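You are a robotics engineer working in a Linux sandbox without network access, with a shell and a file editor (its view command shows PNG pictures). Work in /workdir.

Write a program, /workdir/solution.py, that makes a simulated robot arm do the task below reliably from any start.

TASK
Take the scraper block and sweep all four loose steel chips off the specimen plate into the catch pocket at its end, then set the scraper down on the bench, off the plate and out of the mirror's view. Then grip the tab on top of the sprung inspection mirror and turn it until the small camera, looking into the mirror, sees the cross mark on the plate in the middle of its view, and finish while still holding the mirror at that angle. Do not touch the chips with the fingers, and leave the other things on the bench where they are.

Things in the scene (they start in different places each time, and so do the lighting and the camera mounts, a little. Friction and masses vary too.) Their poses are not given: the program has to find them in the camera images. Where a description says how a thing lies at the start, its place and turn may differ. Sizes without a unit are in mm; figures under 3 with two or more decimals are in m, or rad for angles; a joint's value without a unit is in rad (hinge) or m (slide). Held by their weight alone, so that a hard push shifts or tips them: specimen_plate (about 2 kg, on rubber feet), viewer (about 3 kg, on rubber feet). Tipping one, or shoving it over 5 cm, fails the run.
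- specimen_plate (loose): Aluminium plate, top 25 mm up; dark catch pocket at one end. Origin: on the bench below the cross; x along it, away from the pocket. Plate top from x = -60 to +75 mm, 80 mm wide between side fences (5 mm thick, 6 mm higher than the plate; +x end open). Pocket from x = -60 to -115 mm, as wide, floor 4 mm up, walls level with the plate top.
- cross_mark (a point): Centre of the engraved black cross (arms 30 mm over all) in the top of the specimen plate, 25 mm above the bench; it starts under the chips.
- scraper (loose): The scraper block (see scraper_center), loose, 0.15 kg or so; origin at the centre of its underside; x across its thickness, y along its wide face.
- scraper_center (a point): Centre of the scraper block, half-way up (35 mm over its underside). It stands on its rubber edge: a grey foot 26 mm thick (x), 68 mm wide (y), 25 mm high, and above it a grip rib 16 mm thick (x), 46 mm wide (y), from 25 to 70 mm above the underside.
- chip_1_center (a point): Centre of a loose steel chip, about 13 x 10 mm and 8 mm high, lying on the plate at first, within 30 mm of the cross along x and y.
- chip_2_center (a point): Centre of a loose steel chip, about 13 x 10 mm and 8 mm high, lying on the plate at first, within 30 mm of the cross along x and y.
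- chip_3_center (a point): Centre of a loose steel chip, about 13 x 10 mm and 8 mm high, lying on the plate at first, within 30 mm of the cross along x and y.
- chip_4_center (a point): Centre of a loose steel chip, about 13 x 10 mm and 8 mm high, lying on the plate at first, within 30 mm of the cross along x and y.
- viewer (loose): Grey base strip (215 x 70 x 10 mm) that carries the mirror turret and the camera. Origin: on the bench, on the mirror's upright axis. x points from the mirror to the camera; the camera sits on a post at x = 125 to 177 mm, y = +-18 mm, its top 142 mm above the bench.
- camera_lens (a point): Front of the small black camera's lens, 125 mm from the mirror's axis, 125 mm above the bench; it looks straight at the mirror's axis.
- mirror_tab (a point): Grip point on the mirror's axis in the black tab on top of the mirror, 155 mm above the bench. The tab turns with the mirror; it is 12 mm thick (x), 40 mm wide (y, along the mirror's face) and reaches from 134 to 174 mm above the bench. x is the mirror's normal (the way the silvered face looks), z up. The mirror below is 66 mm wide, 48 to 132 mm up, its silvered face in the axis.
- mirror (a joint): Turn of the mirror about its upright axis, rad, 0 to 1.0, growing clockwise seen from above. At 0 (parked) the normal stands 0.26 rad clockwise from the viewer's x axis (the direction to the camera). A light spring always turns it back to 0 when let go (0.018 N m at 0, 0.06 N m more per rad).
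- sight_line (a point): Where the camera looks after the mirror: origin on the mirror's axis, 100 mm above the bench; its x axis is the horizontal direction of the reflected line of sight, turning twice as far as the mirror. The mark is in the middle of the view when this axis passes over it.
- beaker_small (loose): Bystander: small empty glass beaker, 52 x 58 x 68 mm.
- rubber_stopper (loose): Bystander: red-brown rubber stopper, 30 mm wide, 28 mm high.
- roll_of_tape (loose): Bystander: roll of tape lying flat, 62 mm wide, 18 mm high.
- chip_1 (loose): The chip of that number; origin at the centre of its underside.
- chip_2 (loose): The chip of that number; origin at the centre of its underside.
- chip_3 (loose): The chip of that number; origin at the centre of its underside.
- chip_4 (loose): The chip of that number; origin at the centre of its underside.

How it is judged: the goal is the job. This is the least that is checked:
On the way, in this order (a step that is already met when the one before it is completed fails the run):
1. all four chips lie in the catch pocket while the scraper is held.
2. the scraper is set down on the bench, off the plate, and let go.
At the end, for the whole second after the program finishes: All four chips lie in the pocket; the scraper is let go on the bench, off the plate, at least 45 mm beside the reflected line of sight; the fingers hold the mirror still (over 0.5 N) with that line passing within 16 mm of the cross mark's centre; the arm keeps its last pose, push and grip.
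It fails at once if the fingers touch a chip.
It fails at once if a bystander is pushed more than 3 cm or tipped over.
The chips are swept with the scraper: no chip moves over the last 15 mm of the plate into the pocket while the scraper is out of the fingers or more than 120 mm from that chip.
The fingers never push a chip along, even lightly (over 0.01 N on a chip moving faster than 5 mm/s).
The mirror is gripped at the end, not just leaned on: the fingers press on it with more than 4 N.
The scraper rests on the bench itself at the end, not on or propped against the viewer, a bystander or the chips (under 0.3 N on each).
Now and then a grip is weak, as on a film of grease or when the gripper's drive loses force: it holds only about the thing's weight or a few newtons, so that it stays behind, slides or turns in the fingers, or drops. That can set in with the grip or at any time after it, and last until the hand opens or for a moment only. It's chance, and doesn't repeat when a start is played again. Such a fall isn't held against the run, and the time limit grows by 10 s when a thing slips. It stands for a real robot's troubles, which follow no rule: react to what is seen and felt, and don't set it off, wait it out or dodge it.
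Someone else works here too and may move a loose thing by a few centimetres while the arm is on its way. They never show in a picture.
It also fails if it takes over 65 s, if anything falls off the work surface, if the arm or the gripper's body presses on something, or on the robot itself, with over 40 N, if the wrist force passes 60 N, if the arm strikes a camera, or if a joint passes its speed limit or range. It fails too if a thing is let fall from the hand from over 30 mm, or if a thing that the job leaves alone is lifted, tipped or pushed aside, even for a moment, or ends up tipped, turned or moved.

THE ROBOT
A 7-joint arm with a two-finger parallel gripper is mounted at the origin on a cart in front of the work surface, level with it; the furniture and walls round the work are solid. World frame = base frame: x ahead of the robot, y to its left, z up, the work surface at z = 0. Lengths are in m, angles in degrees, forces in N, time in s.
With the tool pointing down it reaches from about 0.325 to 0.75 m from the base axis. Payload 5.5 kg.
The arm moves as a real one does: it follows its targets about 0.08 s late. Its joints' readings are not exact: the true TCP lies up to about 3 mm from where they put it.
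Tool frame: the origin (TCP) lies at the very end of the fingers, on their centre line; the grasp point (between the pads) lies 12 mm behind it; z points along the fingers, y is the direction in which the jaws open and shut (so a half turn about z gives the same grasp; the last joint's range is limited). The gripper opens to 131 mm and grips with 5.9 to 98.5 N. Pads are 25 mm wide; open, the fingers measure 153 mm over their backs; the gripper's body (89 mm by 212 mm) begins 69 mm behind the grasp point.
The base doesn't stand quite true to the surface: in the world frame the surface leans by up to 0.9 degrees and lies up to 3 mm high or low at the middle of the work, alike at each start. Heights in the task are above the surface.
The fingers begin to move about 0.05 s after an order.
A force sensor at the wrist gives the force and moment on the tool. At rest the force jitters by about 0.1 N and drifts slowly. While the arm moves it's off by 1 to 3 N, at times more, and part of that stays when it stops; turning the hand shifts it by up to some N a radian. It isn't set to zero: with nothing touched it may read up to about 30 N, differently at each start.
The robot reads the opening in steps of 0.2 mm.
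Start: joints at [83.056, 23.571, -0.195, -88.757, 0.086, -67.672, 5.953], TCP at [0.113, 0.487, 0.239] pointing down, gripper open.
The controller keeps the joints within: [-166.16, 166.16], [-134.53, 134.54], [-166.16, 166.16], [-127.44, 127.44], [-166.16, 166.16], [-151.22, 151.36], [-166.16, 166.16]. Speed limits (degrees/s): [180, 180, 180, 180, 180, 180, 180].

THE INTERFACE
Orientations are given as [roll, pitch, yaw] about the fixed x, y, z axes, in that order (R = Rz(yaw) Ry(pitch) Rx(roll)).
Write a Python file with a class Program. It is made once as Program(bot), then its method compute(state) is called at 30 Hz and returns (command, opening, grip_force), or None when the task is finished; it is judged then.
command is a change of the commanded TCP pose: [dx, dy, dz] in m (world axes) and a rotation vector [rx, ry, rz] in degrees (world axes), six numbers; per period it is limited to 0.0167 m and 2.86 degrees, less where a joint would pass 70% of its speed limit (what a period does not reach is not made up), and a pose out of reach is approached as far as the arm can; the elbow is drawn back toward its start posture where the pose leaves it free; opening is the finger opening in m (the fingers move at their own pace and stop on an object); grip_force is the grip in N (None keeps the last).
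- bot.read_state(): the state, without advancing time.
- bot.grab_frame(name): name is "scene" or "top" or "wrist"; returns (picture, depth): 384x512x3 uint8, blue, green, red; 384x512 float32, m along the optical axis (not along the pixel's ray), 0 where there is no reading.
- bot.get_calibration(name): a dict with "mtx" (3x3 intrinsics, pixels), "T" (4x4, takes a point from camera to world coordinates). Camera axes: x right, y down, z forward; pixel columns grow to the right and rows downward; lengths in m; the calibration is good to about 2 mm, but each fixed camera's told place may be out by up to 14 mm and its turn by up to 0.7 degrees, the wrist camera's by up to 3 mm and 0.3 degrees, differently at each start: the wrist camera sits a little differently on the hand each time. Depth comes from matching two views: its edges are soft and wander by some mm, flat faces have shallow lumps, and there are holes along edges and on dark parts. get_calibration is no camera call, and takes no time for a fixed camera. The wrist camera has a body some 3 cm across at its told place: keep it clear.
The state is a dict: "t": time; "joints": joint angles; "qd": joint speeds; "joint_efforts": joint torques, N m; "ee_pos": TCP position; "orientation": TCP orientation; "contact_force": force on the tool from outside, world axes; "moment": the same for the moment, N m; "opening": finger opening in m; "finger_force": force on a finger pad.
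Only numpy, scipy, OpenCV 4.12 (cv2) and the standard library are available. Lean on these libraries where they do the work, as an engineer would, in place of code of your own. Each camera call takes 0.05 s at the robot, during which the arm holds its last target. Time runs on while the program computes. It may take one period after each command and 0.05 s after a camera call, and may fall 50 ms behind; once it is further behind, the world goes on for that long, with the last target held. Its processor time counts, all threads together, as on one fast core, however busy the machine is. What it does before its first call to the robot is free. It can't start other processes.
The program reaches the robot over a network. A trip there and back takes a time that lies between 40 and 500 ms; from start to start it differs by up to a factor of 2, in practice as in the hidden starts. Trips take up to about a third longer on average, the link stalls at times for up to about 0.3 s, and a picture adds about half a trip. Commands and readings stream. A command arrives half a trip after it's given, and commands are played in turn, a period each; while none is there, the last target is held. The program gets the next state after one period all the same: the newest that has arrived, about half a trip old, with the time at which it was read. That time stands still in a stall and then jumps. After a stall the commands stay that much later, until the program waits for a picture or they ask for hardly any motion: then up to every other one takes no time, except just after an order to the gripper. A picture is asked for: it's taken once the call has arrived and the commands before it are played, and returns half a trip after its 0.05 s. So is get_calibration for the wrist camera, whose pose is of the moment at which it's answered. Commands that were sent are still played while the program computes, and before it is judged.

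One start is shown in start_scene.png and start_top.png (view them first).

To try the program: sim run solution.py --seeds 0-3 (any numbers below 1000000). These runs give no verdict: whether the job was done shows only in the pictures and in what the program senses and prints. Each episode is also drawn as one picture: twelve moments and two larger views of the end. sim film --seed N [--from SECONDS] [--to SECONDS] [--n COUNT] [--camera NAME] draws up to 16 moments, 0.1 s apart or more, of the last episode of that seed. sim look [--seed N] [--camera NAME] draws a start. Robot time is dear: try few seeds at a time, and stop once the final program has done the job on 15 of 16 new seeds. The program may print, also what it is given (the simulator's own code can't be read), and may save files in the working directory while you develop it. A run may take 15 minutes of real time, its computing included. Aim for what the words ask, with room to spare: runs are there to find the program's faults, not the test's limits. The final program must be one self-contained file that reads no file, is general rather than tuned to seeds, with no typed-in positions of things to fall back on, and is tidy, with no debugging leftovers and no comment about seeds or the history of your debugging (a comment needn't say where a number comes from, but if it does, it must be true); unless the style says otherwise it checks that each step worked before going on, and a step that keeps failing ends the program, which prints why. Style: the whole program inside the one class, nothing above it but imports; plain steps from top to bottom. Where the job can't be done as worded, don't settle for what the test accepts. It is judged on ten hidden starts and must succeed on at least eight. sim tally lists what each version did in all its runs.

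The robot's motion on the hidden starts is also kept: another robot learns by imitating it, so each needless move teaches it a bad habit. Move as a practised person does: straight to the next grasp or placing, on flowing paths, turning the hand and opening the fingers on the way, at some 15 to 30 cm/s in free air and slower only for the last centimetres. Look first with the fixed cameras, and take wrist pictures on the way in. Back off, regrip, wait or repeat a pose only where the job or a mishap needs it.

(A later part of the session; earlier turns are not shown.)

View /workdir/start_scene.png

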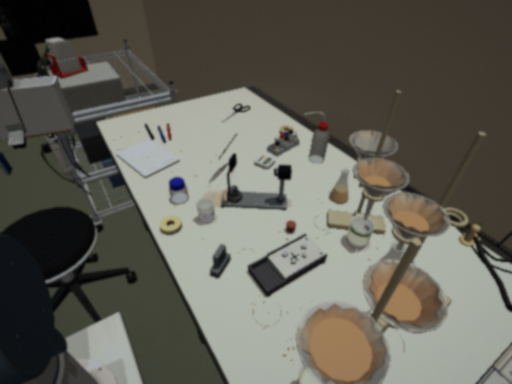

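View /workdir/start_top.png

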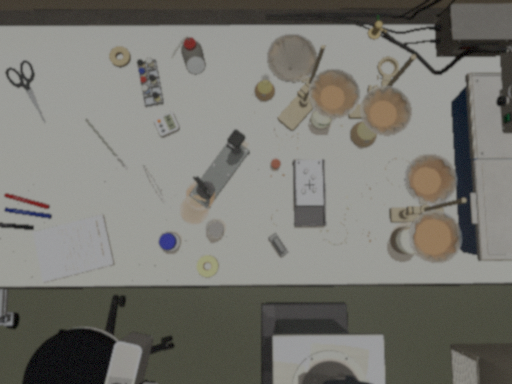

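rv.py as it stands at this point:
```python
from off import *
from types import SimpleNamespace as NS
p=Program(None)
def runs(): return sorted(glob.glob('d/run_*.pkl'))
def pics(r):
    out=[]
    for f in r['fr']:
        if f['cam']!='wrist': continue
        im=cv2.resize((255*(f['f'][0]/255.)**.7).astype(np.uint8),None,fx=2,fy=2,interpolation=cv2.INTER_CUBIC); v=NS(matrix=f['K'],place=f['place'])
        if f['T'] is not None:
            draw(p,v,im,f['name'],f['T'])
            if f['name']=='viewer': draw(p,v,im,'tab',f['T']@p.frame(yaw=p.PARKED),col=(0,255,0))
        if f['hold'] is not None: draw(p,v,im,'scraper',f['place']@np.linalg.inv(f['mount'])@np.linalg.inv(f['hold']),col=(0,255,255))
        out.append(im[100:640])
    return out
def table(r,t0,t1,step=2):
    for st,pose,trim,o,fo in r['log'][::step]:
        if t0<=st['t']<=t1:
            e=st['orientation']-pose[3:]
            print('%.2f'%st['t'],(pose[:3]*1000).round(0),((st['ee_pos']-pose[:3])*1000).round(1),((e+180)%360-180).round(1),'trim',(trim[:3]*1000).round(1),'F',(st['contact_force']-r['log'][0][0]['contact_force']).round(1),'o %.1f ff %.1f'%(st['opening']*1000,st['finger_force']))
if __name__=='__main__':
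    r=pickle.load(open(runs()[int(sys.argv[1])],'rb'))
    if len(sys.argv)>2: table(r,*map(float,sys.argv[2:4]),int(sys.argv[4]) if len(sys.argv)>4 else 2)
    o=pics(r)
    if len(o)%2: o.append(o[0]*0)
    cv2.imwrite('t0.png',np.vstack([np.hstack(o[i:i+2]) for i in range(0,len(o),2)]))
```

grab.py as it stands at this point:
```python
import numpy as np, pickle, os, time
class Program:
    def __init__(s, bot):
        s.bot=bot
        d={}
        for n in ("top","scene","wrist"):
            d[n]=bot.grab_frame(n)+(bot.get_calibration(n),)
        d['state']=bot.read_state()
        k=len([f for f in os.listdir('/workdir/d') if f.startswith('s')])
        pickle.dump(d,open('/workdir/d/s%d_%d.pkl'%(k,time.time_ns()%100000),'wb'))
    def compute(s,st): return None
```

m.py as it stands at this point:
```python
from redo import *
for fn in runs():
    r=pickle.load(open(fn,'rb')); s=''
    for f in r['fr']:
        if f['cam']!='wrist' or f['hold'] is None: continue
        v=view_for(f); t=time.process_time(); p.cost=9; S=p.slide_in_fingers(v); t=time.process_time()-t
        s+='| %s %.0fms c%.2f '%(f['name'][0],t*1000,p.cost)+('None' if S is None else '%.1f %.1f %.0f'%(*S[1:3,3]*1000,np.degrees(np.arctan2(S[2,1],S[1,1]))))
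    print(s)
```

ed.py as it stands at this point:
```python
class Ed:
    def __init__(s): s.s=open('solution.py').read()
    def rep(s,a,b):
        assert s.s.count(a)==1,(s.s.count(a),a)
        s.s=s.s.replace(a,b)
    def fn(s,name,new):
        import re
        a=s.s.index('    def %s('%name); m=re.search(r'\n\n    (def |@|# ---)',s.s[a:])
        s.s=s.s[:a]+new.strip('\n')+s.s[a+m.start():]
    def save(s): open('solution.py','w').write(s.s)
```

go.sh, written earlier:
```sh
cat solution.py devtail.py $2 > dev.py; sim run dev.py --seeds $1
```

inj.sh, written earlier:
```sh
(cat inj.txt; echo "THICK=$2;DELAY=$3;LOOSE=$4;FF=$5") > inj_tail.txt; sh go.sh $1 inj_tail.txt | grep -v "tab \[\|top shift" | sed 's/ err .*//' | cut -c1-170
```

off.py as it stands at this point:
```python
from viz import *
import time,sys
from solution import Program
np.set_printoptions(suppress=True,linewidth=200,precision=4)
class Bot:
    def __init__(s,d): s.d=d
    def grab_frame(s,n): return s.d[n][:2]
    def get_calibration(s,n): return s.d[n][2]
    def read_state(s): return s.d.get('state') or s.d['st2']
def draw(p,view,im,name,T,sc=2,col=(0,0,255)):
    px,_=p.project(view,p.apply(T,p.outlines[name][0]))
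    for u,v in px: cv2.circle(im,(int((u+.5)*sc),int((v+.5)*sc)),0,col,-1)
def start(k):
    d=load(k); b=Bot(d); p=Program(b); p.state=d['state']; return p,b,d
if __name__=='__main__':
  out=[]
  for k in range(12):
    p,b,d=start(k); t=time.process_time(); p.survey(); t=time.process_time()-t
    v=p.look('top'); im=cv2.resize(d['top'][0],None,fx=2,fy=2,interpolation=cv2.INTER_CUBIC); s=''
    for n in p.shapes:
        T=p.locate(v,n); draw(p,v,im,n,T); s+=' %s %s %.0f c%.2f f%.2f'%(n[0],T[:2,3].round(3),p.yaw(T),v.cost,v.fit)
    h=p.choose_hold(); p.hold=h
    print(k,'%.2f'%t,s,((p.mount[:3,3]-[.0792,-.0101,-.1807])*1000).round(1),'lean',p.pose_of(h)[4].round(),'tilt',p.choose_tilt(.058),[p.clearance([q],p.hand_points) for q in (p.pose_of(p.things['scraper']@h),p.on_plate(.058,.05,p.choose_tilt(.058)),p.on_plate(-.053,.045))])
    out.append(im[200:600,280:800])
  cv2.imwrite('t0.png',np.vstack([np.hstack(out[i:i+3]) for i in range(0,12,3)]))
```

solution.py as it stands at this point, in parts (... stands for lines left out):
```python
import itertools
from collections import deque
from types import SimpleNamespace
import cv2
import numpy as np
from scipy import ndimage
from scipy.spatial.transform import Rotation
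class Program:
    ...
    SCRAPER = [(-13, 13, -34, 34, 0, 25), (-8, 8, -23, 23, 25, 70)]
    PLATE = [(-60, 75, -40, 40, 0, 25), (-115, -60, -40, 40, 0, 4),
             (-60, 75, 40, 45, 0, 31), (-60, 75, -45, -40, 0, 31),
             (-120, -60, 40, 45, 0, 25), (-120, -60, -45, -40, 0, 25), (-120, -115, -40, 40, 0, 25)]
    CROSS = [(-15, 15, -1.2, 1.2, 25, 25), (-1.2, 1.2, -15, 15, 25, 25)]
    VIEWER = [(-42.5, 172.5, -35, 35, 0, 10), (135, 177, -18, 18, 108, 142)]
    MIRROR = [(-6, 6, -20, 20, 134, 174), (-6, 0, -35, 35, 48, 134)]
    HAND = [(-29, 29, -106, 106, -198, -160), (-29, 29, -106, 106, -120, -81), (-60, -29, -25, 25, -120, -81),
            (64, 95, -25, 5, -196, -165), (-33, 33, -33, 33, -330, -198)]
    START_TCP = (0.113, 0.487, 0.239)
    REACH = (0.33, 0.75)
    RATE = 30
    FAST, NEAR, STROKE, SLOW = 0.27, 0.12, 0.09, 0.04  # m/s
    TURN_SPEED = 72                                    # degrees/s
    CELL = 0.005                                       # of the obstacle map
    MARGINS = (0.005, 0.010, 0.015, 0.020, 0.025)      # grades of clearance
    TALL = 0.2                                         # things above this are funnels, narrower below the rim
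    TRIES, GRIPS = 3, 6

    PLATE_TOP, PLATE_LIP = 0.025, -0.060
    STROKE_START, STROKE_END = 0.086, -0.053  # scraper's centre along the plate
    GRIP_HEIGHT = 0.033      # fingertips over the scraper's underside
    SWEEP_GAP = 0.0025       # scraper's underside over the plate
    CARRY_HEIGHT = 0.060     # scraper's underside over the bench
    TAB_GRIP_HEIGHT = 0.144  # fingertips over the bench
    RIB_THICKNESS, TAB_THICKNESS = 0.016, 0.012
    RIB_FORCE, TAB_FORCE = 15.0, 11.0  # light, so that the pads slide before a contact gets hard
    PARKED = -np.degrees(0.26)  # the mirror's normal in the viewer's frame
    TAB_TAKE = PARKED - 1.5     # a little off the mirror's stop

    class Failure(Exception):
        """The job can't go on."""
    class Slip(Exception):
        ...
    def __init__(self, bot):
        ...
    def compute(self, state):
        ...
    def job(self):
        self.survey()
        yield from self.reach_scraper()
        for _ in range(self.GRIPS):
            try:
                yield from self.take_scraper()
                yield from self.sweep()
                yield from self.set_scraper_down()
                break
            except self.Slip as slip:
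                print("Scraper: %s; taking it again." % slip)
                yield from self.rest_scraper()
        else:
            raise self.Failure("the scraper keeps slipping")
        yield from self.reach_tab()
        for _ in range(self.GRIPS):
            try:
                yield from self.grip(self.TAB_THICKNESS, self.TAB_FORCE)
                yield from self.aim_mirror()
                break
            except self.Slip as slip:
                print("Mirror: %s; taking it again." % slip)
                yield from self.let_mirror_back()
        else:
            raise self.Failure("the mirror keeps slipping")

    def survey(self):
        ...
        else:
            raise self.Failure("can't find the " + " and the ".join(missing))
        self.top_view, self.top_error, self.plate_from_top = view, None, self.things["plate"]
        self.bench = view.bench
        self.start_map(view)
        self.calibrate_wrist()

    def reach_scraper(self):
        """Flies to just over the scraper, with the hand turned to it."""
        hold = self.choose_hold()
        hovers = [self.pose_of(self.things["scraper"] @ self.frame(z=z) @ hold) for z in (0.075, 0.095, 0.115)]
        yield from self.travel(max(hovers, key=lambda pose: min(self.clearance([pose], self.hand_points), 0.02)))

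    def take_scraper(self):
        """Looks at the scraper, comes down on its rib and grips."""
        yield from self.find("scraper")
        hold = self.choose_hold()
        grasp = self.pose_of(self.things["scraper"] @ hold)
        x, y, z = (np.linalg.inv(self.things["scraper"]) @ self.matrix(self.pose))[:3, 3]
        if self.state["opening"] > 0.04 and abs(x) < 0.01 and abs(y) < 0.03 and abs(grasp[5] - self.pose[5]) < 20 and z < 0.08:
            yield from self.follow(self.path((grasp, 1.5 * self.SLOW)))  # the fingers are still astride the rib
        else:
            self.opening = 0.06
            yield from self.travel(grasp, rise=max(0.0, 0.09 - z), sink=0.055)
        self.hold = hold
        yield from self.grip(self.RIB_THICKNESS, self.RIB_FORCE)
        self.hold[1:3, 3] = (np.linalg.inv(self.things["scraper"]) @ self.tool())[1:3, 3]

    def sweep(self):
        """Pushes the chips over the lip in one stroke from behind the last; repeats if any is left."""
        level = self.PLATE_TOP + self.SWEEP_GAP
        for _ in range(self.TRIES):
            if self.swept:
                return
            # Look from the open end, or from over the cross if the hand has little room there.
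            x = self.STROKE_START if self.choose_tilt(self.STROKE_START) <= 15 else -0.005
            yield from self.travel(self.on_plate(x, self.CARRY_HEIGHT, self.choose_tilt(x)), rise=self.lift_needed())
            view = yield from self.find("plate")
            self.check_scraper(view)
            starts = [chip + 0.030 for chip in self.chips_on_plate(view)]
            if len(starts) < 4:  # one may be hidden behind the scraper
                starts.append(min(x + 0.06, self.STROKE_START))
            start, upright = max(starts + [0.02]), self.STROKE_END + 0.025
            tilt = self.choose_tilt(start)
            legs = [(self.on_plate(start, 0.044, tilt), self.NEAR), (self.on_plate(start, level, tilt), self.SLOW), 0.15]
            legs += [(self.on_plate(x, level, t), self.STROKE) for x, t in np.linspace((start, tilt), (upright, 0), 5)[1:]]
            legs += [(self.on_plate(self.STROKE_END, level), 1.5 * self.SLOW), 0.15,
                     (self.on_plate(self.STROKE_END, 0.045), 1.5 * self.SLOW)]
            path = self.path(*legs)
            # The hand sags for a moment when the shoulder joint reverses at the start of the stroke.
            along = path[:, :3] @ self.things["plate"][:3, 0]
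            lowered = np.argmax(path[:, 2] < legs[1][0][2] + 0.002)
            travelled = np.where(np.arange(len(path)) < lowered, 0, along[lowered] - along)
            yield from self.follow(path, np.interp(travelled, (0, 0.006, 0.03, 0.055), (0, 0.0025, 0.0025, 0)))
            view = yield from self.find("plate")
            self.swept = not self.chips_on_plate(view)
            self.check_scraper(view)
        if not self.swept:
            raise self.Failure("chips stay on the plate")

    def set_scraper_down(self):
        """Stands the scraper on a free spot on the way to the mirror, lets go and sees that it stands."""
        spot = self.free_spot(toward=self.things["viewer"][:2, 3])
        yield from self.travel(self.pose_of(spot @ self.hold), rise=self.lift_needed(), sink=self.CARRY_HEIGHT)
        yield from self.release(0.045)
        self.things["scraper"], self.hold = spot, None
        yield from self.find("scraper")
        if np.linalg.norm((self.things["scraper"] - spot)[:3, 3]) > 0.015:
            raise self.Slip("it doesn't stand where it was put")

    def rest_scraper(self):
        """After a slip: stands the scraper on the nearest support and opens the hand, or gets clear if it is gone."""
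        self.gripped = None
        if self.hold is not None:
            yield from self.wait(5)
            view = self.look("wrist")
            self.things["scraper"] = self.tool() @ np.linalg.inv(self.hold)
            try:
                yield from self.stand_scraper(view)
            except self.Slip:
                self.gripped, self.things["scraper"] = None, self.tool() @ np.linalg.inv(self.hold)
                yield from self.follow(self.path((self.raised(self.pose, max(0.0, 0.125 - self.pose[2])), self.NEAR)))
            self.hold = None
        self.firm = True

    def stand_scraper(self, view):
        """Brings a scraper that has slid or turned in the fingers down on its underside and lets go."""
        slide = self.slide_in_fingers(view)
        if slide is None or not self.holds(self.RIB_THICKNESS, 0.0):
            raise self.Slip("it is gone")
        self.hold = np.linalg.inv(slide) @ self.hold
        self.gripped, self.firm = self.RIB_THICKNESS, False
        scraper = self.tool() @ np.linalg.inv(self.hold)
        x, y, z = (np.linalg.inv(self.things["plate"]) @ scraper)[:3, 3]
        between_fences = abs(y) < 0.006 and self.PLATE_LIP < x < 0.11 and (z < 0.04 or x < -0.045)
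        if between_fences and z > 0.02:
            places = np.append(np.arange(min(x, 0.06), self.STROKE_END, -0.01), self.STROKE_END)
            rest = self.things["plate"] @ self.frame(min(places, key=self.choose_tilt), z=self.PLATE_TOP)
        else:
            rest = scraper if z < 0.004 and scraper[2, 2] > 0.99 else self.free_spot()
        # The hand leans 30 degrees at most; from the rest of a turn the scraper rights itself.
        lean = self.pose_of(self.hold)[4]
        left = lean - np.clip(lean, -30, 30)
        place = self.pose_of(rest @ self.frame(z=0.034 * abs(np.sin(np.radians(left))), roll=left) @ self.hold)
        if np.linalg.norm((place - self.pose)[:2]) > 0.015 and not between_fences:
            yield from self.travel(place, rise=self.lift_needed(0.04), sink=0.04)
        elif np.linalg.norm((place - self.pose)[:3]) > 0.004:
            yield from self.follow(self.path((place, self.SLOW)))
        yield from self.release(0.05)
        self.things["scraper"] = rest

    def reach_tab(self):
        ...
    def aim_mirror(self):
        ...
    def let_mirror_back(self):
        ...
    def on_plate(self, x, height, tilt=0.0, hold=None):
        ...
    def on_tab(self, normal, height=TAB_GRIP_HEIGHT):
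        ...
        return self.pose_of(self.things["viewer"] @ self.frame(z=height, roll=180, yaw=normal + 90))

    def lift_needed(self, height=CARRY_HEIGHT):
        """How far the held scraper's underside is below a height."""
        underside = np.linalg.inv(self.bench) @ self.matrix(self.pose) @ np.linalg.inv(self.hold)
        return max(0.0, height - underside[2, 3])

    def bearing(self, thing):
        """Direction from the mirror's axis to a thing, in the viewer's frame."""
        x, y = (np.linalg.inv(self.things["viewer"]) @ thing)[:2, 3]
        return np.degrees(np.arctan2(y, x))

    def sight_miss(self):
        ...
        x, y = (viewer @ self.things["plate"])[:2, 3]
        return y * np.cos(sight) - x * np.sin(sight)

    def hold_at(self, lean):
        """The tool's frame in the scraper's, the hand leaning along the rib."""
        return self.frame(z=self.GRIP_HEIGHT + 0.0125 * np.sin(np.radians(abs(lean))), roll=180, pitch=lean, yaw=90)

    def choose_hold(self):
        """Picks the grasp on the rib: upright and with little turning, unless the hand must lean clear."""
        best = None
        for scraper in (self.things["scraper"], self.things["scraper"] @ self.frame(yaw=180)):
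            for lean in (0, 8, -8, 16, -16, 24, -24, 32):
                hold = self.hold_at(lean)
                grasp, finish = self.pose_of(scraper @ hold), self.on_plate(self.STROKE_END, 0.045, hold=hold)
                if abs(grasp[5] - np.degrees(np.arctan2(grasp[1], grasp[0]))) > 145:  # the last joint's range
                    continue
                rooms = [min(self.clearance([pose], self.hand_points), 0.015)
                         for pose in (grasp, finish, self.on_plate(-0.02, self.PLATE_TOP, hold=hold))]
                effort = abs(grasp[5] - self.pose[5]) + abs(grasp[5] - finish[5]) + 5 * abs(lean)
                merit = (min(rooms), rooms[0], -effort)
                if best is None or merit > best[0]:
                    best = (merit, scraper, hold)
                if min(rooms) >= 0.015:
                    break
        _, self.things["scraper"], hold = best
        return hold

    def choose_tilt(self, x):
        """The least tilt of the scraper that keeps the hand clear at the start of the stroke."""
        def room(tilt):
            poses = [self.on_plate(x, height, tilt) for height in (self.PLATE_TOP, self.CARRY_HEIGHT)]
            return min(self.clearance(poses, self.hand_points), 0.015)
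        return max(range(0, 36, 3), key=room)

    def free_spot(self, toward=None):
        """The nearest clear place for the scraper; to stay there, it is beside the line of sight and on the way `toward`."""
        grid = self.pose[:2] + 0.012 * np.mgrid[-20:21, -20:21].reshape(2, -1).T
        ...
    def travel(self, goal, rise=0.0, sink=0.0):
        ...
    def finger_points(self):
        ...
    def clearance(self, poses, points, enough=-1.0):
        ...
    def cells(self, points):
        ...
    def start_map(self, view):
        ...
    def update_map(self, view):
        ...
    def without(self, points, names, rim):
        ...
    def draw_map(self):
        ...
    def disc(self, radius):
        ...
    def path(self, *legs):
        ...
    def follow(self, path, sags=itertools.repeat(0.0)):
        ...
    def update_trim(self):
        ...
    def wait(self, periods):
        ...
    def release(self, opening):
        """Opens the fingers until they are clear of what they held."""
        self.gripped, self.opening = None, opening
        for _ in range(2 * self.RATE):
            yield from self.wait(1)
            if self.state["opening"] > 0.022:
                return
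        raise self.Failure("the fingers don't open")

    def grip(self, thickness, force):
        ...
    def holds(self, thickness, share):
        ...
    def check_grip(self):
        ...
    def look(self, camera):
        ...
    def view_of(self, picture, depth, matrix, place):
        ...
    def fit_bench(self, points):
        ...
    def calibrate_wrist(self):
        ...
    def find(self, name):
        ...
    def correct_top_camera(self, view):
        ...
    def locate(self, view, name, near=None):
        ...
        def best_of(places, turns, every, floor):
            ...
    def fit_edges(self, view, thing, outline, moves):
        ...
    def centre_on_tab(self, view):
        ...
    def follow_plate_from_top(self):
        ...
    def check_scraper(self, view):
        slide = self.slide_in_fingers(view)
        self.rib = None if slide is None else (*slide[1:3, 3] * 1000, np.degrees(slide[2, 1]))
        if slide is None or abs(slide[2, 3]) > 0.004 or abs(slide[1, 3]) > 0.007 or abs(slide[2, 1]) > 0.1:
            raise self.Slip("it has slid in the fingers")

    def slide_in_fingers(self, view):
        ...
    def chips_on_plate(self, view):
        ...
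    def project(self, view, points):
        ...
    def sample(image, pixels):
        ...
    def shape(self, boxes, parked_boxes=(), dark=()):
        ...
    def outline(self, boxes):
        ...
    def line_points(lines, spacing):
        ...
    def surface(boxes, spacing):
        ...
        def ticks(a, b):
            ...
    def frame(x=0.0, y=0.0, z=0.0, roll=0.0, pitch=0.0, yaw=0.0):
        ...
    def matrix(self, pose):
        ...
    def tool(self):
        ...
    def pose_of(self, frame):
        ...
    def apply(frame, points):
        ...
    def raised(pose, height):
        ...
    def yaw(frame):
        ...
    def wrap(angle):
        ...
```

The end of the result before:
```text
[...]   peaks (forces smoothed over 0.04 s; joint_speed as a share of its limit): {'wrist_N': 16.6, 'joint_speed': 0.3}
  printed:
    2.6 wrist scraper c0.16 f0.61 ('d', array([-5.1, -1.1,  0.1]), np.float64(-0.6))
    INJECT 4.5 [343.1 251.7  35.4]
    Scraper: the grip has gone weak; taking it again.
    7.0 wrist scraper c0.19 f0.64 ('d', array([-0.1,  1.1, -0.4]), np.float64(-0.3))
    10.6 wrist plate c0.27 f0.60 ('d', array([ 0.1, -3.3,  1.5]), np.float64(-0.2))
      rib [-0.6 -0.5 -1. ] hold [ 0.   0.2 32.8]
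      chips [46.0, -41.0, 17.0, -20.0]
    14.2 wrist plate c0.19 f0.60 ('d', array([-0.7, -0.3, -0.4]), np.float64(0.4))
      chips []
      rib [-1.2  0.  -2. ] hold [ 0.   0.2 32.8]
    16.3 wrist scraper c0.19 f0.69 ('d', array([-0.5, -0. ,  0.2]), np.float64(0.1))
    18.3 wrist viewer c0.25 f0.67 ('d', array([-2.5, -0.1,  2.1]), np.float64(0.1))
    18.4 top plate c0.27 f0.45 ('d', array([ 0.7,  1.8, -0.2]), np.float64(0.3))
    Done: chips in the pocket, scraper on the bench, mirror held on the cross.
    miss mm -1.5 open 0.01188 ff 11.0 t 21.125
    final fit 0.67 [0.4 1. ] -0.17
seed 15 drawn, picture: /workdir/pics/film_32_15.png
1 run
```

```bash
cd /workdir; python3 rv.py -2 6.4 10.3 4 | cut -c1-170; sim run grab.py --seeds 12 | head -1; cat > m.py <<'E'
from off import *
p,b,d=start(12); p.survey(); print({n:(T[:2,3],p.yaw(T)) for n,T in p.things.items()})
for fl in (0,180):
  S=p.things['scraper']@p.frame(yaw=fl); print(p.pose_of(S@p.hold_at(0))[5],[(l,p.clearance([p.pose_of(S@p.hold_at(l))],p.hand_points),p.clearance([p.on_plate(-.053,.045,hold=p.hold_at(l))],p.hand_points)) for l in (0,8,-8,16,-16,24,-24,32,-32,40)])
E
python3 m.py
```

View /workdir/t0.png

View /workdir/pics/film_29_12.png

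```text
6.80 [563.  48.  90.] [-0.1  0.4  3. ] [ 0.  -0.1  0.3] trim [-0.1  0.4  0.9] F [ 0.2  0.1 -1.5] o 16.0 ff 15.0
6.93 [565.  49.  82.] [-2.4 -0.9  9.6] [ 0.1 -0.2  0.4] trim [-0.2  0.3  0.8] F [-0.9 -0.  -0.9] o 16.0 ff 15.0
7.07 [566.  49.  74.] [-2.  -0.7 11. ] [ 0.1 -0.1  0.5] trim [-0.1  0.3  0.8] F [-0.3 -0.2 -1.6] o 16.0 ff 15.0
7.21 [566.  49.  68.] [-0.8  0.4  6.6] [ 0.1 -0.1  0.2] trim [0.  0.2 0.8] F [ 0.5  0.2 -1.6] o 16.0 ff 15.0
7.33 [566.  49.  64.] [0.2 0.4 6.1] [ 0. -0.  0.] trim [0.1 0.  0.8] F [-0.1  0.6 -0.8] o 16.0 ff 15.0
7.47 [564.  49.  62.] [2.7 0.5 3.8] [-0.2 -0.  -0.2] trim [-0.2 -0.   0.9] F [ 0.   0.2 -1.2] o 16.0 ff 15.0
7.60 [558.  47.  62.] [9.1 2.1 1.5] [-0.2 -0.  -0.1] trim [-0.7 -0.1  0.9] F [ 0.1  0.4 -1.9] o 16.0 ff 15.0
7.73 [547.  44.  62.] [18.   4.5  0.7] [-0.4 -0.  -0. ] trim [-0.6 -0.   1. ] F [11.3  2.5  3.7] o 16.2 ff 15.2
7.87 [535.  41.  62.] [22.   6.1  1.2] [-0.5 -0.   0.1] trim [-0.1  0.   0.6] F [10.   3.6 -0.4] o 16.8 ff 15.1
8.00 [524.  38.  62.] [21.   5.7  1.1] [-0.1 -0.   0. ] trim [0.4 0.  0.3] F [9.  3.6 0.7] o 16.7 ff 15.0
8.13 [512.  35.  62.] [23.8  6.2  1. ] [-0.3  0.   0.1] trim [1.  0.2 0.1] F [12.2  4.3  5.4] o 16.8 ff 15.2
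8.28 [501.  32.  62.] [25.2  6.3  0.2] [-0.4  0.1  0.1] trim [1.7 0.4 0.3] F [12.9  3.4  6.8] o 16.8 ff 15.3
8.41 [489.  29.  62.] [24.3  6.1 -0.8] [-0.1  0.   0. ] trim [2.1 0.6 0.7] F [9.4 1.9 4.7] o 16.7 ff 15.1
8.53 [477.  26.  62.] [25.3  6.5 -0.8] [0. 0. 0.] trim [2.5 0.6 1. ] F [10.   1.6  0.6] o 16.7 ff 15.1
8.67 [466.  24.  63.] [24.3  6.5 -0.8] [ 0.2 -0.   0. ] trim [2.9 0.7 1.2] F [ 8.5  1.9 -2. ] o 16.7 ff 15.0
8.81 [455.  21.  63.] [22.4  5.8 -0.7] [ 0.3 -0.  -0. ] trim [3.2 0.7 1.3] F [ 7.9  1.1 -3.4] o 16.7 ff 14.9
8.94 [446.  19.  63.] [18.6  4.8 -0.7] [ 0.4 -0.  -0.1] trim [3.4 0.7 1.4] F [ 2.8  1.2 -3.1] o 16.5 ff 14.7
9.07 [439.  17.  63.] [16.9  4.2 -0.3] [ 0.4 -0.  -0. ] trim [3.6 0.8 1.4] F [ 3.3  2.2 -4.2] o 16.5 ff 14.8
9.19 [433.  15.  63.] [14.9  3.5  0.4] [ 0.3  0.  -0. ] trim [3.6 0.9 1.3] F [ 4.3  1.4 -3.3] o 16.5 ff 14.7
9.33 [430.  14.  64.] [ 9.2  2.1 -0.5] [ 0.2  0.  -0. ] trim [3.6 0.9 1. ] F [ 3.9  1.1 -3.1] o 16.5 ff 14.7
9.40 [430.  14.  69.] [ 6.3  1.4 -5.6] [ 0.1  0.  -0. ] trim [3.6 1.  0.9] F [ 2.8  0.6 -3.7] o 16.5 ff 14.7
9.60 [430.  14.  76.] [  3.3   0.5 -10.9] [ 0.1  0.  -0. ] trim [3.5 1.  0.3] F [-1.4  0.2 -1.2] o 16.0 ff 14.9
9.73 [430.  14.  80.] [  0.2   0.3 -11.5] [ 0.4 -0.  -0. ] trim [3.1 1.  0.1] F [-0.2  0.3 -1.7] o 16.0 ff 14.9
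9.86 [430.  14.  80.] [ 1.9  0.5 -5. ] [ 0.2 -0.  -0. ] trim [2.9 0.9 0.1] F [ 0.5  0.  -1.7] o 16.0 ff 14.9
seed 12: ran (1.81 s)
{'scraper': (array([0.4384, 0.2996]), np.float64(164.99998319216084)), 'plate': (array([0.5545, 0.0904]), np.float64(-13.33332753896356)), 'viewer': (array([0.5408, 0.2699]), np.float64(-23.312702550387105))}
-105.00299020928992 [(0, 0.0, 0.025), (8, 0.0, 0.025), (-8, 0.0, 0.025), (16, 0.0, 0.025), (-16, 0.0, 0.025), (24, 0.0, 0.025), (-24, 0.0, 0.025), (32, 0.0, 0.0), (-32, 0.0, 0.025), (40, 0.0, 0.0)]
74.99700979071008 [(0, 0.0, 0.025), (8, 0.0, 0.025), (-8, 0.0, 0.025), (16, 0.0, 0.025), (-16, 0.0, 0.025), (24, 0.0, 0.025), (-24, 0.0, 0.025), (32, 0.0, 0.0), (-32, 0.0, 0.025), (40, 0.005, 0.0)]
```

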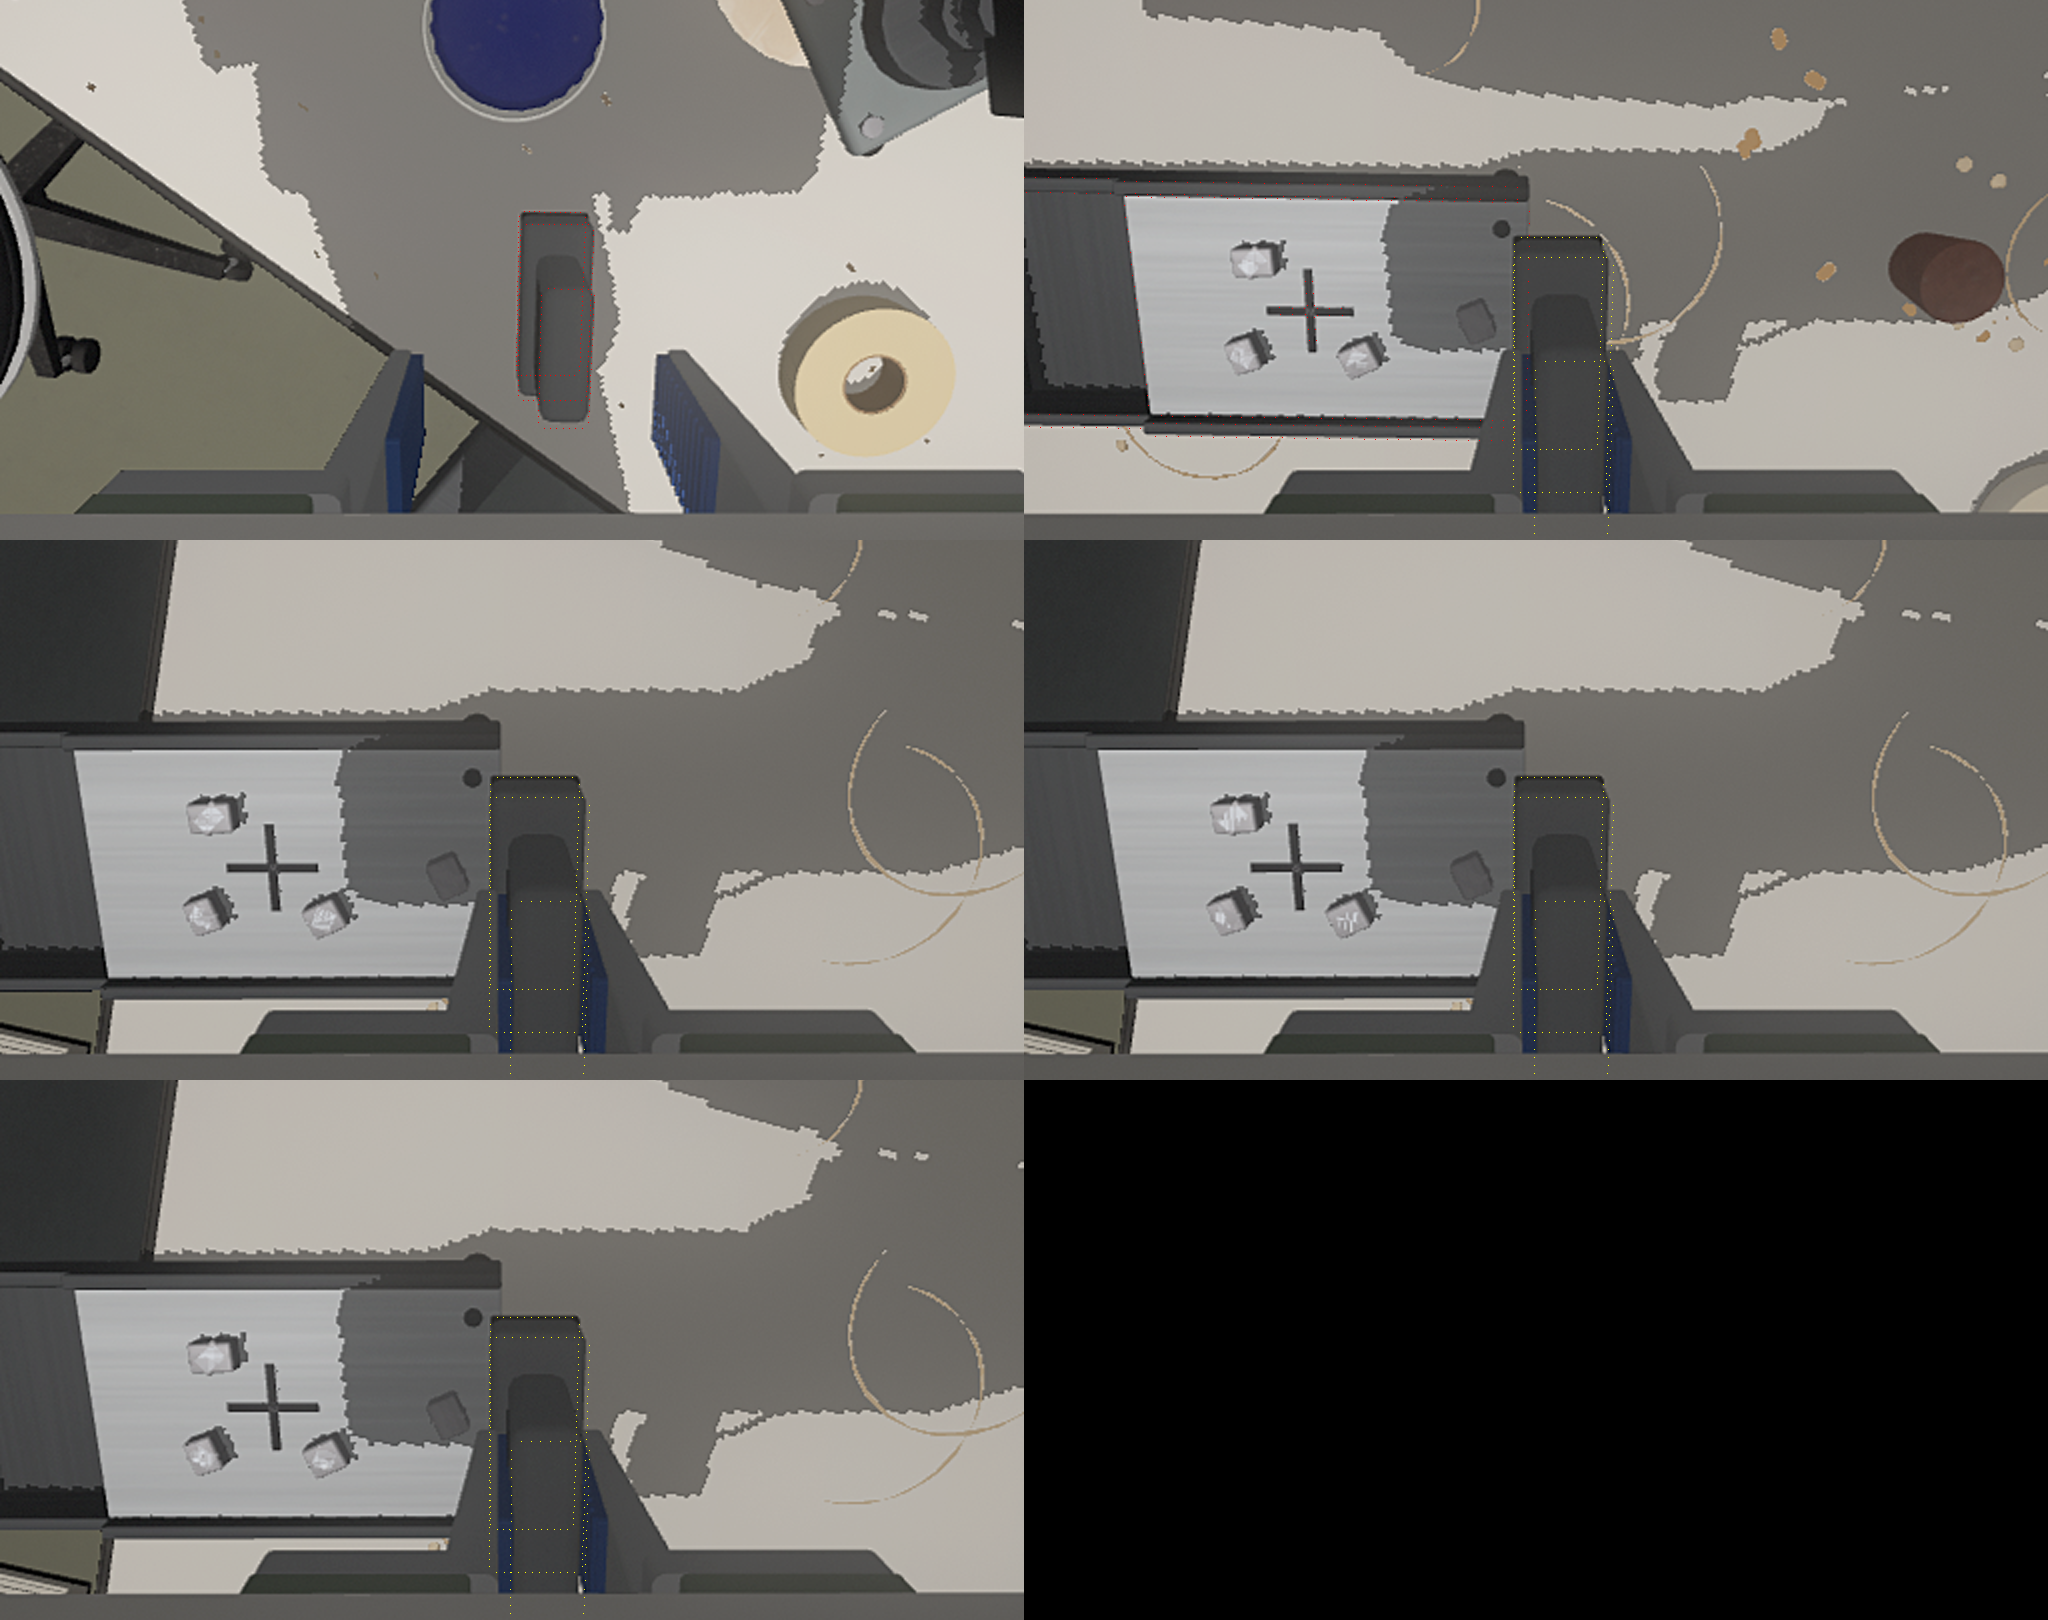

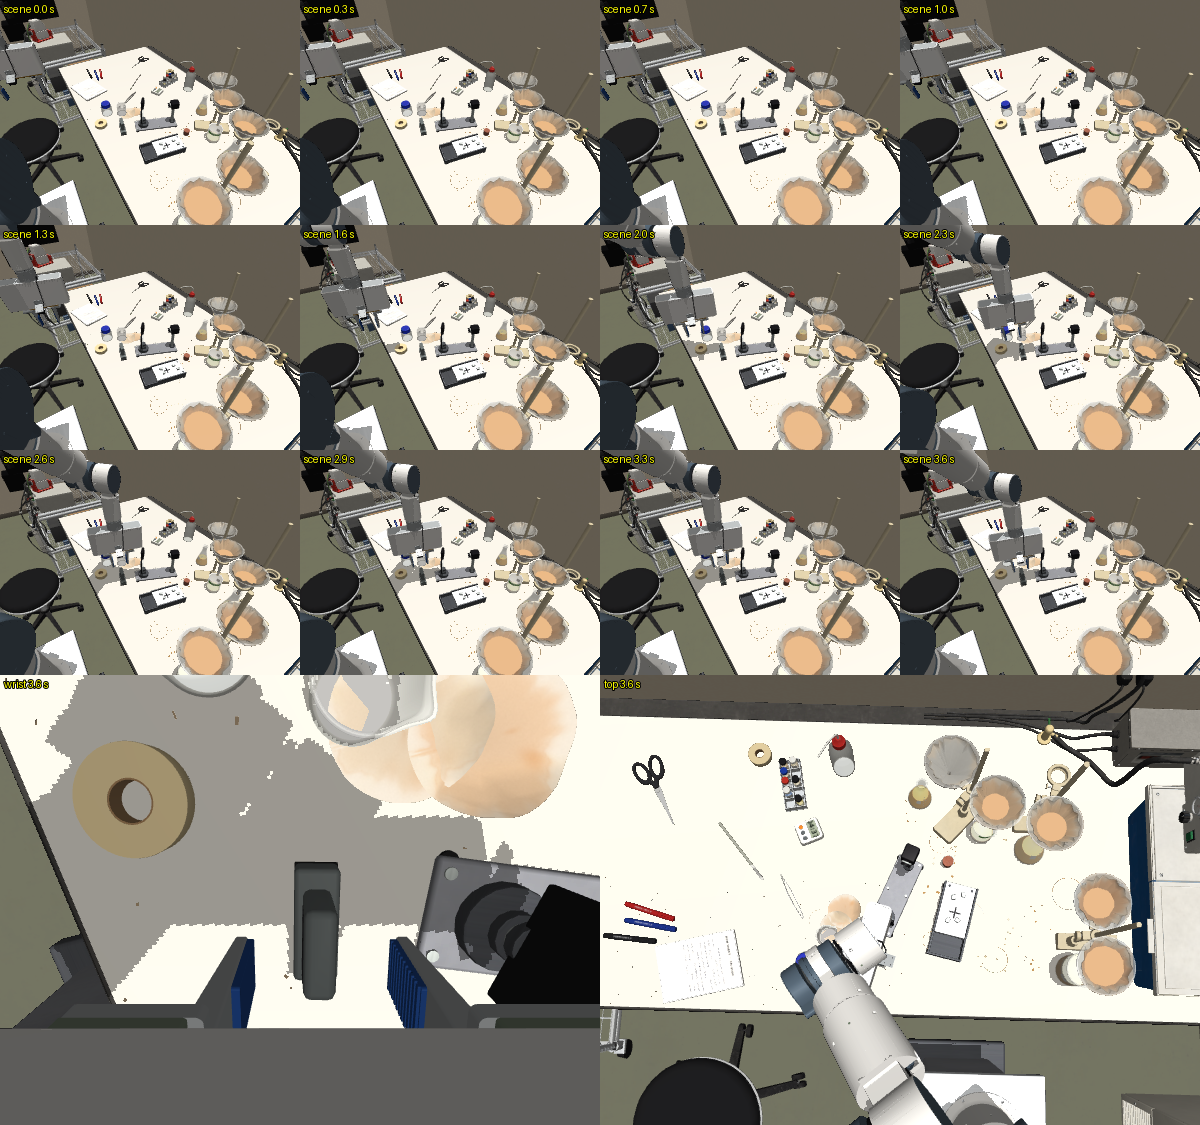

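```bash
cd /workdir; python3 - <<'E'
from ed import Ed
e=Ed()
e.rep("0.086, -0.053","0.084, -0.053")
e.rep("chip + 0.030 for","chip + 0.027 for")
e.rep("abs(slide[2, 3]) > 0.004 or","not -0.002 < slide[2, 3] < 0.004 or")
e.rep("RIB_THICKNESS, TAB_THICKNESS = 0.016, 0.012","RIB_THICKNESS, RIB_WIDTH, TAB_THICKNESS = 0.016, 0.046, 0.012")
e.rep("self.PLATE_LIP < x < 0.11 and","self.PLATE_LIP < x < 0.083 and")
e.rep('''            yield from self.follow(path, np.interp(travelled, (0, 0.006, 0.03, 0.055), (0, 0.0025, 0.0025, 0)))
''','''            sags = np.interp(travelled, (0, 0.006, 0.03, 0.055), (0, 0.0025, 0.0025, 0))
            drag = deque([0.0], maxlen=4)
            for step in self.follow(path, sags):
                yield step
                drag.append((self.state["contact_force"] - self.force_at_rest) @ self.things["plate"][:3, 0])
                if min(drag) > 4.5:  # chips take far less, and the plate would soon slide
                    raise self.Slip("it catches on the plate")
''')
e.fn('reach_scraper','''
    def reach_scraper(self):
        """Flies to just over the scraper, with the hand turned to it."""
        hold, _ = self.choose_hold()
        hovers = [self.pose_of(self.things["scraper"] @ self.frame(z=z) @ hold) for z in (0.075, 0.095, 0.115)]
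        hover = max(hovers, key=lambda pose: min(self.clearance([pose], self.hand_points), 0.02))
        yield from self.travel(hover, rise=max(0.0, 0.09 - self.pose[2]))
''')
e.fn('take_scraper','''
    def take_scraper(self):
        """Looks at the scraper, comes down on its rib and grips."""
        for _ in range(self.TRIES):
            yield from self.find("scraper")
            hold, thickness = self.choose_hold()
            grasp = self.pose_of(self.things["scraper"] @ hold)
            if not self.clearance([grasp], self.hand_points):
                break
            x, y, z = (np.linalg.inv(self.things["scraper"]) @ self.matrix(self.pose))[:3, 3]
            if self.state["opening"] > 0.04 and abs(x) < 0.01 and abs(y) < 0.03 and z < 0.08 and abs(grasp[5] - self.pose[5]) < 20:
                yield from self.follow(self.path((grasp, 1.5 * self.SLOW)))  # the fingers are still astride the rib
            else:
                self.opening = thickness + 0.04
                yield from self.travel(grasp, rise=max(0.0, 0.09 - z), sink=0.055)
            self.hold = hold
            if thickness == self.RIB_THICKNESS:
                yield from self.grip(thickness, self.RIB_FORCE)
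                self.hold[1:3, 3] = (np.linalg.inv(self.things["scraper"]) @ self.tool())[1:3, 3]
                return
            yield from self.draw_scraper_out()
            yield from self.reach_scraper()
        raise self.Failure("there is no room to grip the scraper")

    def draw_scraper_out(self):
        """Moves a hemmed-in scraper, held by the ends of its rib, to where the hand can take it properly."""
        try:
            yield from self.grip(self.RIB_WIDTH, self.RIB_FORCE)
            spot = self.free_spot(room=0.025, holds=[self.hold, self.hold_at(0), self.frame(yaw=180) @ self.hold_at(0)])
            yield from self.travel(self.pose_of(spot @ self.hold), rise=0.015, sink=0.015)
        except self.Slip as slip:
            print("Scraper: %s; looking at it again." % slip)
        self.things["scraper"] = self.standing(self.tool() @ np.linalg.inv(self.hold))
        yield from self.release(self.RIB_WIDTH + 0.03)
        self.hold = None
''')
e.rep("            self.things[\"scraper\"] = self.tool() @ np.linalg.inv(self.hold)\n            try:","            try:")
e.rep("self.gripped, self.things[\"scraper\"] = None, self.tool() @ np.linalg.inv(self.hold)","self.gripped, self.things[\"scraper\"] = None, self.standing(self.tool() @ np.linalg.inv(self.hold))")
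e.rep('''    def bearing(self''','''    def standing(self, thing):
        """The frame that a thing would have on the bench right under it."""
        return self.bench @ self.frame(*thing[:2, 3], yaw=self.yaw(thing))

    def bearing(self''')
e.fn('choose_hold','''
    def choose_hold(self):
        """The grasp and its thickness: across the rib, leaning if need be, or by the rib's ends if nothing else is clear."""
        options = []
        for flip in (0, 180):
            scraper = self.things["scraper"] @ self.frame(yaw=flip)
            for lean in (0, 8, -8, 16, -16, 24, -24, None):
                hold = self.frame(z=self.GRIP_HEIGHT, roll=180) if lean is None else self.hold_at(lean)
                grasp = self.pose_of(scraper @ hold)
                if abs(grasp[5] - np.degrees(np.arctan2(grasp[1], grasp[0]))) > 145:  # the last joint's range
                    continue
                room = min(self.clearance([grasp], self.hand_points), 0.015)
                effort = abs(grasp[5] - self.pose[5])
                if lean is None:
                    options.append(((room, -1.0, -effort), scraper, hold, self.RIB_WIDTH))
                    continue
                stroke = [self.on_plate(self.STROKE_END, 0.045, hold=hold), self.on_plate(-0.02, self.PLATE_TOP, hold=hold)]
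                stroke_room = min(self.clearance(stroke, self.hand_points), 0.015)
                effort += abs(grasp[5] - stroke[0][5]) + 5 * abs(lean)
                options.append(((room if stroke_room else 0.0, stroke_room, -effort), scraper, hold, self.RIB_THICKNESS))
                if min(room, stroke_room) == 0.015:
                    break
        _, self.things["scraper"], hold, thickness = max(options, key=lambda option: option[0])
        return hold, thickness
''')
e.fn('free_spot','''
    def free_spot(self, room, holds, final=False):
        """The nearest place for the scraper that leaves the hand this room in these grasps.

        The final place is well beside the line of sight, and on the way to the mirror.
        """
        grid = self.pose[:2] + 0.012 * np.mgrid[-20:21, -20:21].reshape(2, -1).T
        reach = np.linalg.norm(grid, axis=1)
        grid = grid[(reach > self.REACH[0] + 0.02) & (reach < self.REACH[1] - 0.05)]
        grid = grid[self.free_bench[self.cells(grid)] > 0.03 + room]
        detour = np.linalg.norm(grid - self.pose[:2], axis=1)
        if final:
            mirror, cross = self.things["viewer"][:2, 3], self.things["plate"][:2, 3]
            beside = abs((grid - mirror) @ ((cross - mirror)[::-1] * (1, -1))) / np.linalg.norm(cross - mirror) > 0.105
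            grid, detour = grid[beside], (detour + 0.7 * np.linalg.norm(grid - mirror, axis=1))[beside]
        yaw = self.yaw(self.matrix(self.pose) @ np.linalg.inv(self.hold))
        for x, y in grid[np.argsort(detour)]:
            spot = self.bench @ self.frame(x, y, yaw=yaw)
            if self.clearance([self.pose_of(spot @ hold) for hold in holds], self.hand_points) >= room:
                return spot
        raise self.Failure("there is no free place for the scraper")
''')
e.rep('self.free_spot(toward=self.things["viewer"][:2, 3])',"self.free_spot(room=0.025, holds=[self.hold], final=True)")
e.rep('else self.free_spot()',"else self.free_spot(room=0.015, holds=[self.hold_at(0)])")
e.rep('''        self.gripped, self.opening = None, opening
''','''        clear = min(self.state["opening"] + 0.006, opening - 0.002)
        self.gripped, self.opening = None, opening
''')
e.rep('''self.state["opening"] > 0.022:''','''self.state["opening"] > clear:''')
e.save()
E
sed -i 's/h=p.choose_hold();/h,_=p.choose_hold();/' off.py;  sh go.sh 12,14 | sed 's/ err .*//';  sh inj.sh 16 .016 0.9 5 4.7; sh inj.sh 17 .012 0.3 0 4.7
```

```text
seed 12: ran (26.09 s, 0.57 s of it while the program computed)
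  peaks (forces smoothed over 0.04 s; joint_speed as a share of its limit): {'wrist_N': 18.26, 'joint_speed': 0.49}
  printed:
      top shift [ -5.  -15.    4.9]
    3.0 wrist scraper c0.16 f0.53 ('d', array([ 2.6,  6.6, -0. ]), np.float64(-1.2))
    8.1 wrist scraper c0.14 f0.65 ('d', array([-1.2, -0.8, -0.5]), np.float64(0.2))
    12.0 wrist plate c0.21 f0.70 ('d', array([10.2,  4.3, -0.3]), np.float64(-0.0))
      rib [-0.5 -0.5  0. ] hold [ 0.  -1.4 30.6]
      chips [37.0, -24.0, 49.0, -18.0]
    15.5 wrist plate c0.18 f0.65 ('d', array([-0.7, -0.4, -0.5]), np.float64(0.6))
      chips []
      rib [ -2.1 -10.5  -1. ] hold [ 0.  -1.4 30.6]
    Scraper: it has slid in the fingers; taking it again.
    17.1 wrist scraper c0.35 f0.58 ('d', array([-0.9, -0.3, -0.1]), np.float64(0.7))
    20.1 wrist scraper c0.22 f0.65 ('d', array([ 0.1, -1. , -0.4]), np.float64(0.3))
    22.0 wrist viewer c0.25 f0.68 ('d', array([5. , 7.5, 0.4]), np.float64(0.7))
      tab [-0.1  0.2]
    22.1 top plate c0.19 f0.51 ('d', array([ 0.7, -0.5,  0.4]), np.float64(0.1))
    Done: chips in the pocket, scraper on the bench, mirror held on the cross.
    miss mm -0.4 open 0.01188 ff 11.0 t 24.725
    final fit 0.69 [1.2 0.4] 0.00
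seed 14: ran (19.02 s, 0.57 s of it while the program computed)
  peaks (forces smoothed over 0.04 s; joint_speed as a share of its limit): {'wrist_N': 18.55, 'joint_speed': 0.39}
  printed:
      top shift [  0.  -15.    0.1]
    2.4 wrist scraper c0.16 f0.57 ('d', array([ 2.5,  5.9, -0. ]), np.float64(-1.0))
    6.6 wrist plate c0.17 f0.66 ('d', array([2.7, 1.9, 1.7]), np.float64(-0.6))
      rib [-0.6 -0.5 -1. ] hold [ 0.  -0.7 33.2]
      chips [-15.0, 57.0, -22.0, 17.0]
    10.2 wrist plate c0.19 f0.53 ('d', array([-0.1, -0.5, -0.4]), np.float64(0.0))
      chips []
      rib [-0.6 -0.5 -1. ] hold [ 0.  -0.7 33.2]
    12.4 wrist scraper c0.22 f0.57 ('d', array([-1. , -1.2, -0.3]), np.float64(0.6))
    14.4 wrist viewer c0.28 f0.66 ('d', array([3.2, 5.3, 1.1]), np.float64(-0.5))
      tab [-0.1  0.2]
    14.6 top plate c0.20 f0.55 ('d', array([-0.4,  0.3,  0.4]), np.float64(0.3))
    Done: chips in the pocket, scraper on the bench, mirror held on the cross.
    miss mm 1.2 open 0.01188 ff 11.0 t 17.675
    final fit 0.64 [0.8 0.2] -0.00
seed 12 drawn, picture: /workdir/pics/film_35_12.png
seed 14 drawn, picture: /workdir/pics/film_35_14.png
2 run
seed 16: ran (14.62 s, 0.43 s of it while the program computed)
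  peaks (forces smoothed over 0.04 s; joint_speed as a share of its limit): {'wrist_N': 4.55, 'joint_speed': 0.36}; upsets: ['scraper was moved 20 mm at 1.6 s']
  printed:
    2.9 wrist scraper c0.20 f0.55 ('d', array([17.9, -5.4, -0.1]), np.float64(0.8))
    9.4 wrist scraper c0.14 f0.61 ('d', array([ 2.4, -0.5,  0.1]), np.float64(-0.4))
    INJECT 11.7 [428.3 249.7 143.6]
    Scraper: the grip has gone weak; taking it again.
    12.9 wrist scraper c0.57 f0.22 None
    13.1 wrist scraper c0.57 f0.19 None
    13.3 wrist scraper c0.57 f0.20 None
    Stopped: can't find the scraper from close by
    miss mm -97.3 open 0.000495 ff 0.0 t 13.1333
seed 16 drawn, picture: /workdir/pics/film_36_16.png
1 run
seed 17: ran (25.92 s, 0.49 s of it while the program computed)
  peaks (forces smoothed over 0.04 s; joint_speed as a share of its limit): {'wrist_N': 21.65, 'joint_speed': 0.51}
  printed:
    2.6 wrist scraper c0.17 f0.65 ('d', array([ 3.2,  2.9, -0. ]), np.float64(-0.6))
    9.1 wrist scraper c0.14 f0.61 ('d', array([-2.2, -2.1, -0.4]), np.float64(-0.4))
    13.2 wrist plate c0.19 f0.69 ('d', array([ 9.9, -1.7,  0.2]), np.float64(-0.5))
      rib [-1.   0.5  0. ] hold [ 0.  -1.3 30.6]
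      chips [-23.0, 25.0, -17.0]
    16.9 wrist plate c0.20 f0.68 ('d', array([ 0.1, -0.6,  0.3]), np.float64(0.0))
      chips []
      rib [-1.   0.5  0. ] hold [ 0.  -1.3 30.6]
    19.0 wrist scraper c0.20 f0.70 ('d', array([-1.4, -0. ,  0.3]), np.float64(0.3))
    21.2 wrist viewer c0.27 f0.73 ('d', array([ 6.7,  2.6, -0.5]), np.float64(-0.0))
    21.3 top plate c0.22 f0.50 ('d', array([0.6, 0.3, 0. ]), np.float64(-0.5))
    INJECT 22.9417 [528.  259.8 142. ]
    Mirror: the grip has gone weak; taking it again.
    24.1 wrist viewer c0.48 f0.20 None
    24.3 wrist viewer c0.48 f0.19 None
    24.6 wrist viewer c0.48 f0.23 None
    Stopped: can't find the viewer from close by
    miss mm -187.3 open 0.03399 ff 0.0 t 24.375
seed 17 drawn, picture: /workdir/pics/film_37_17.png
1 run
```

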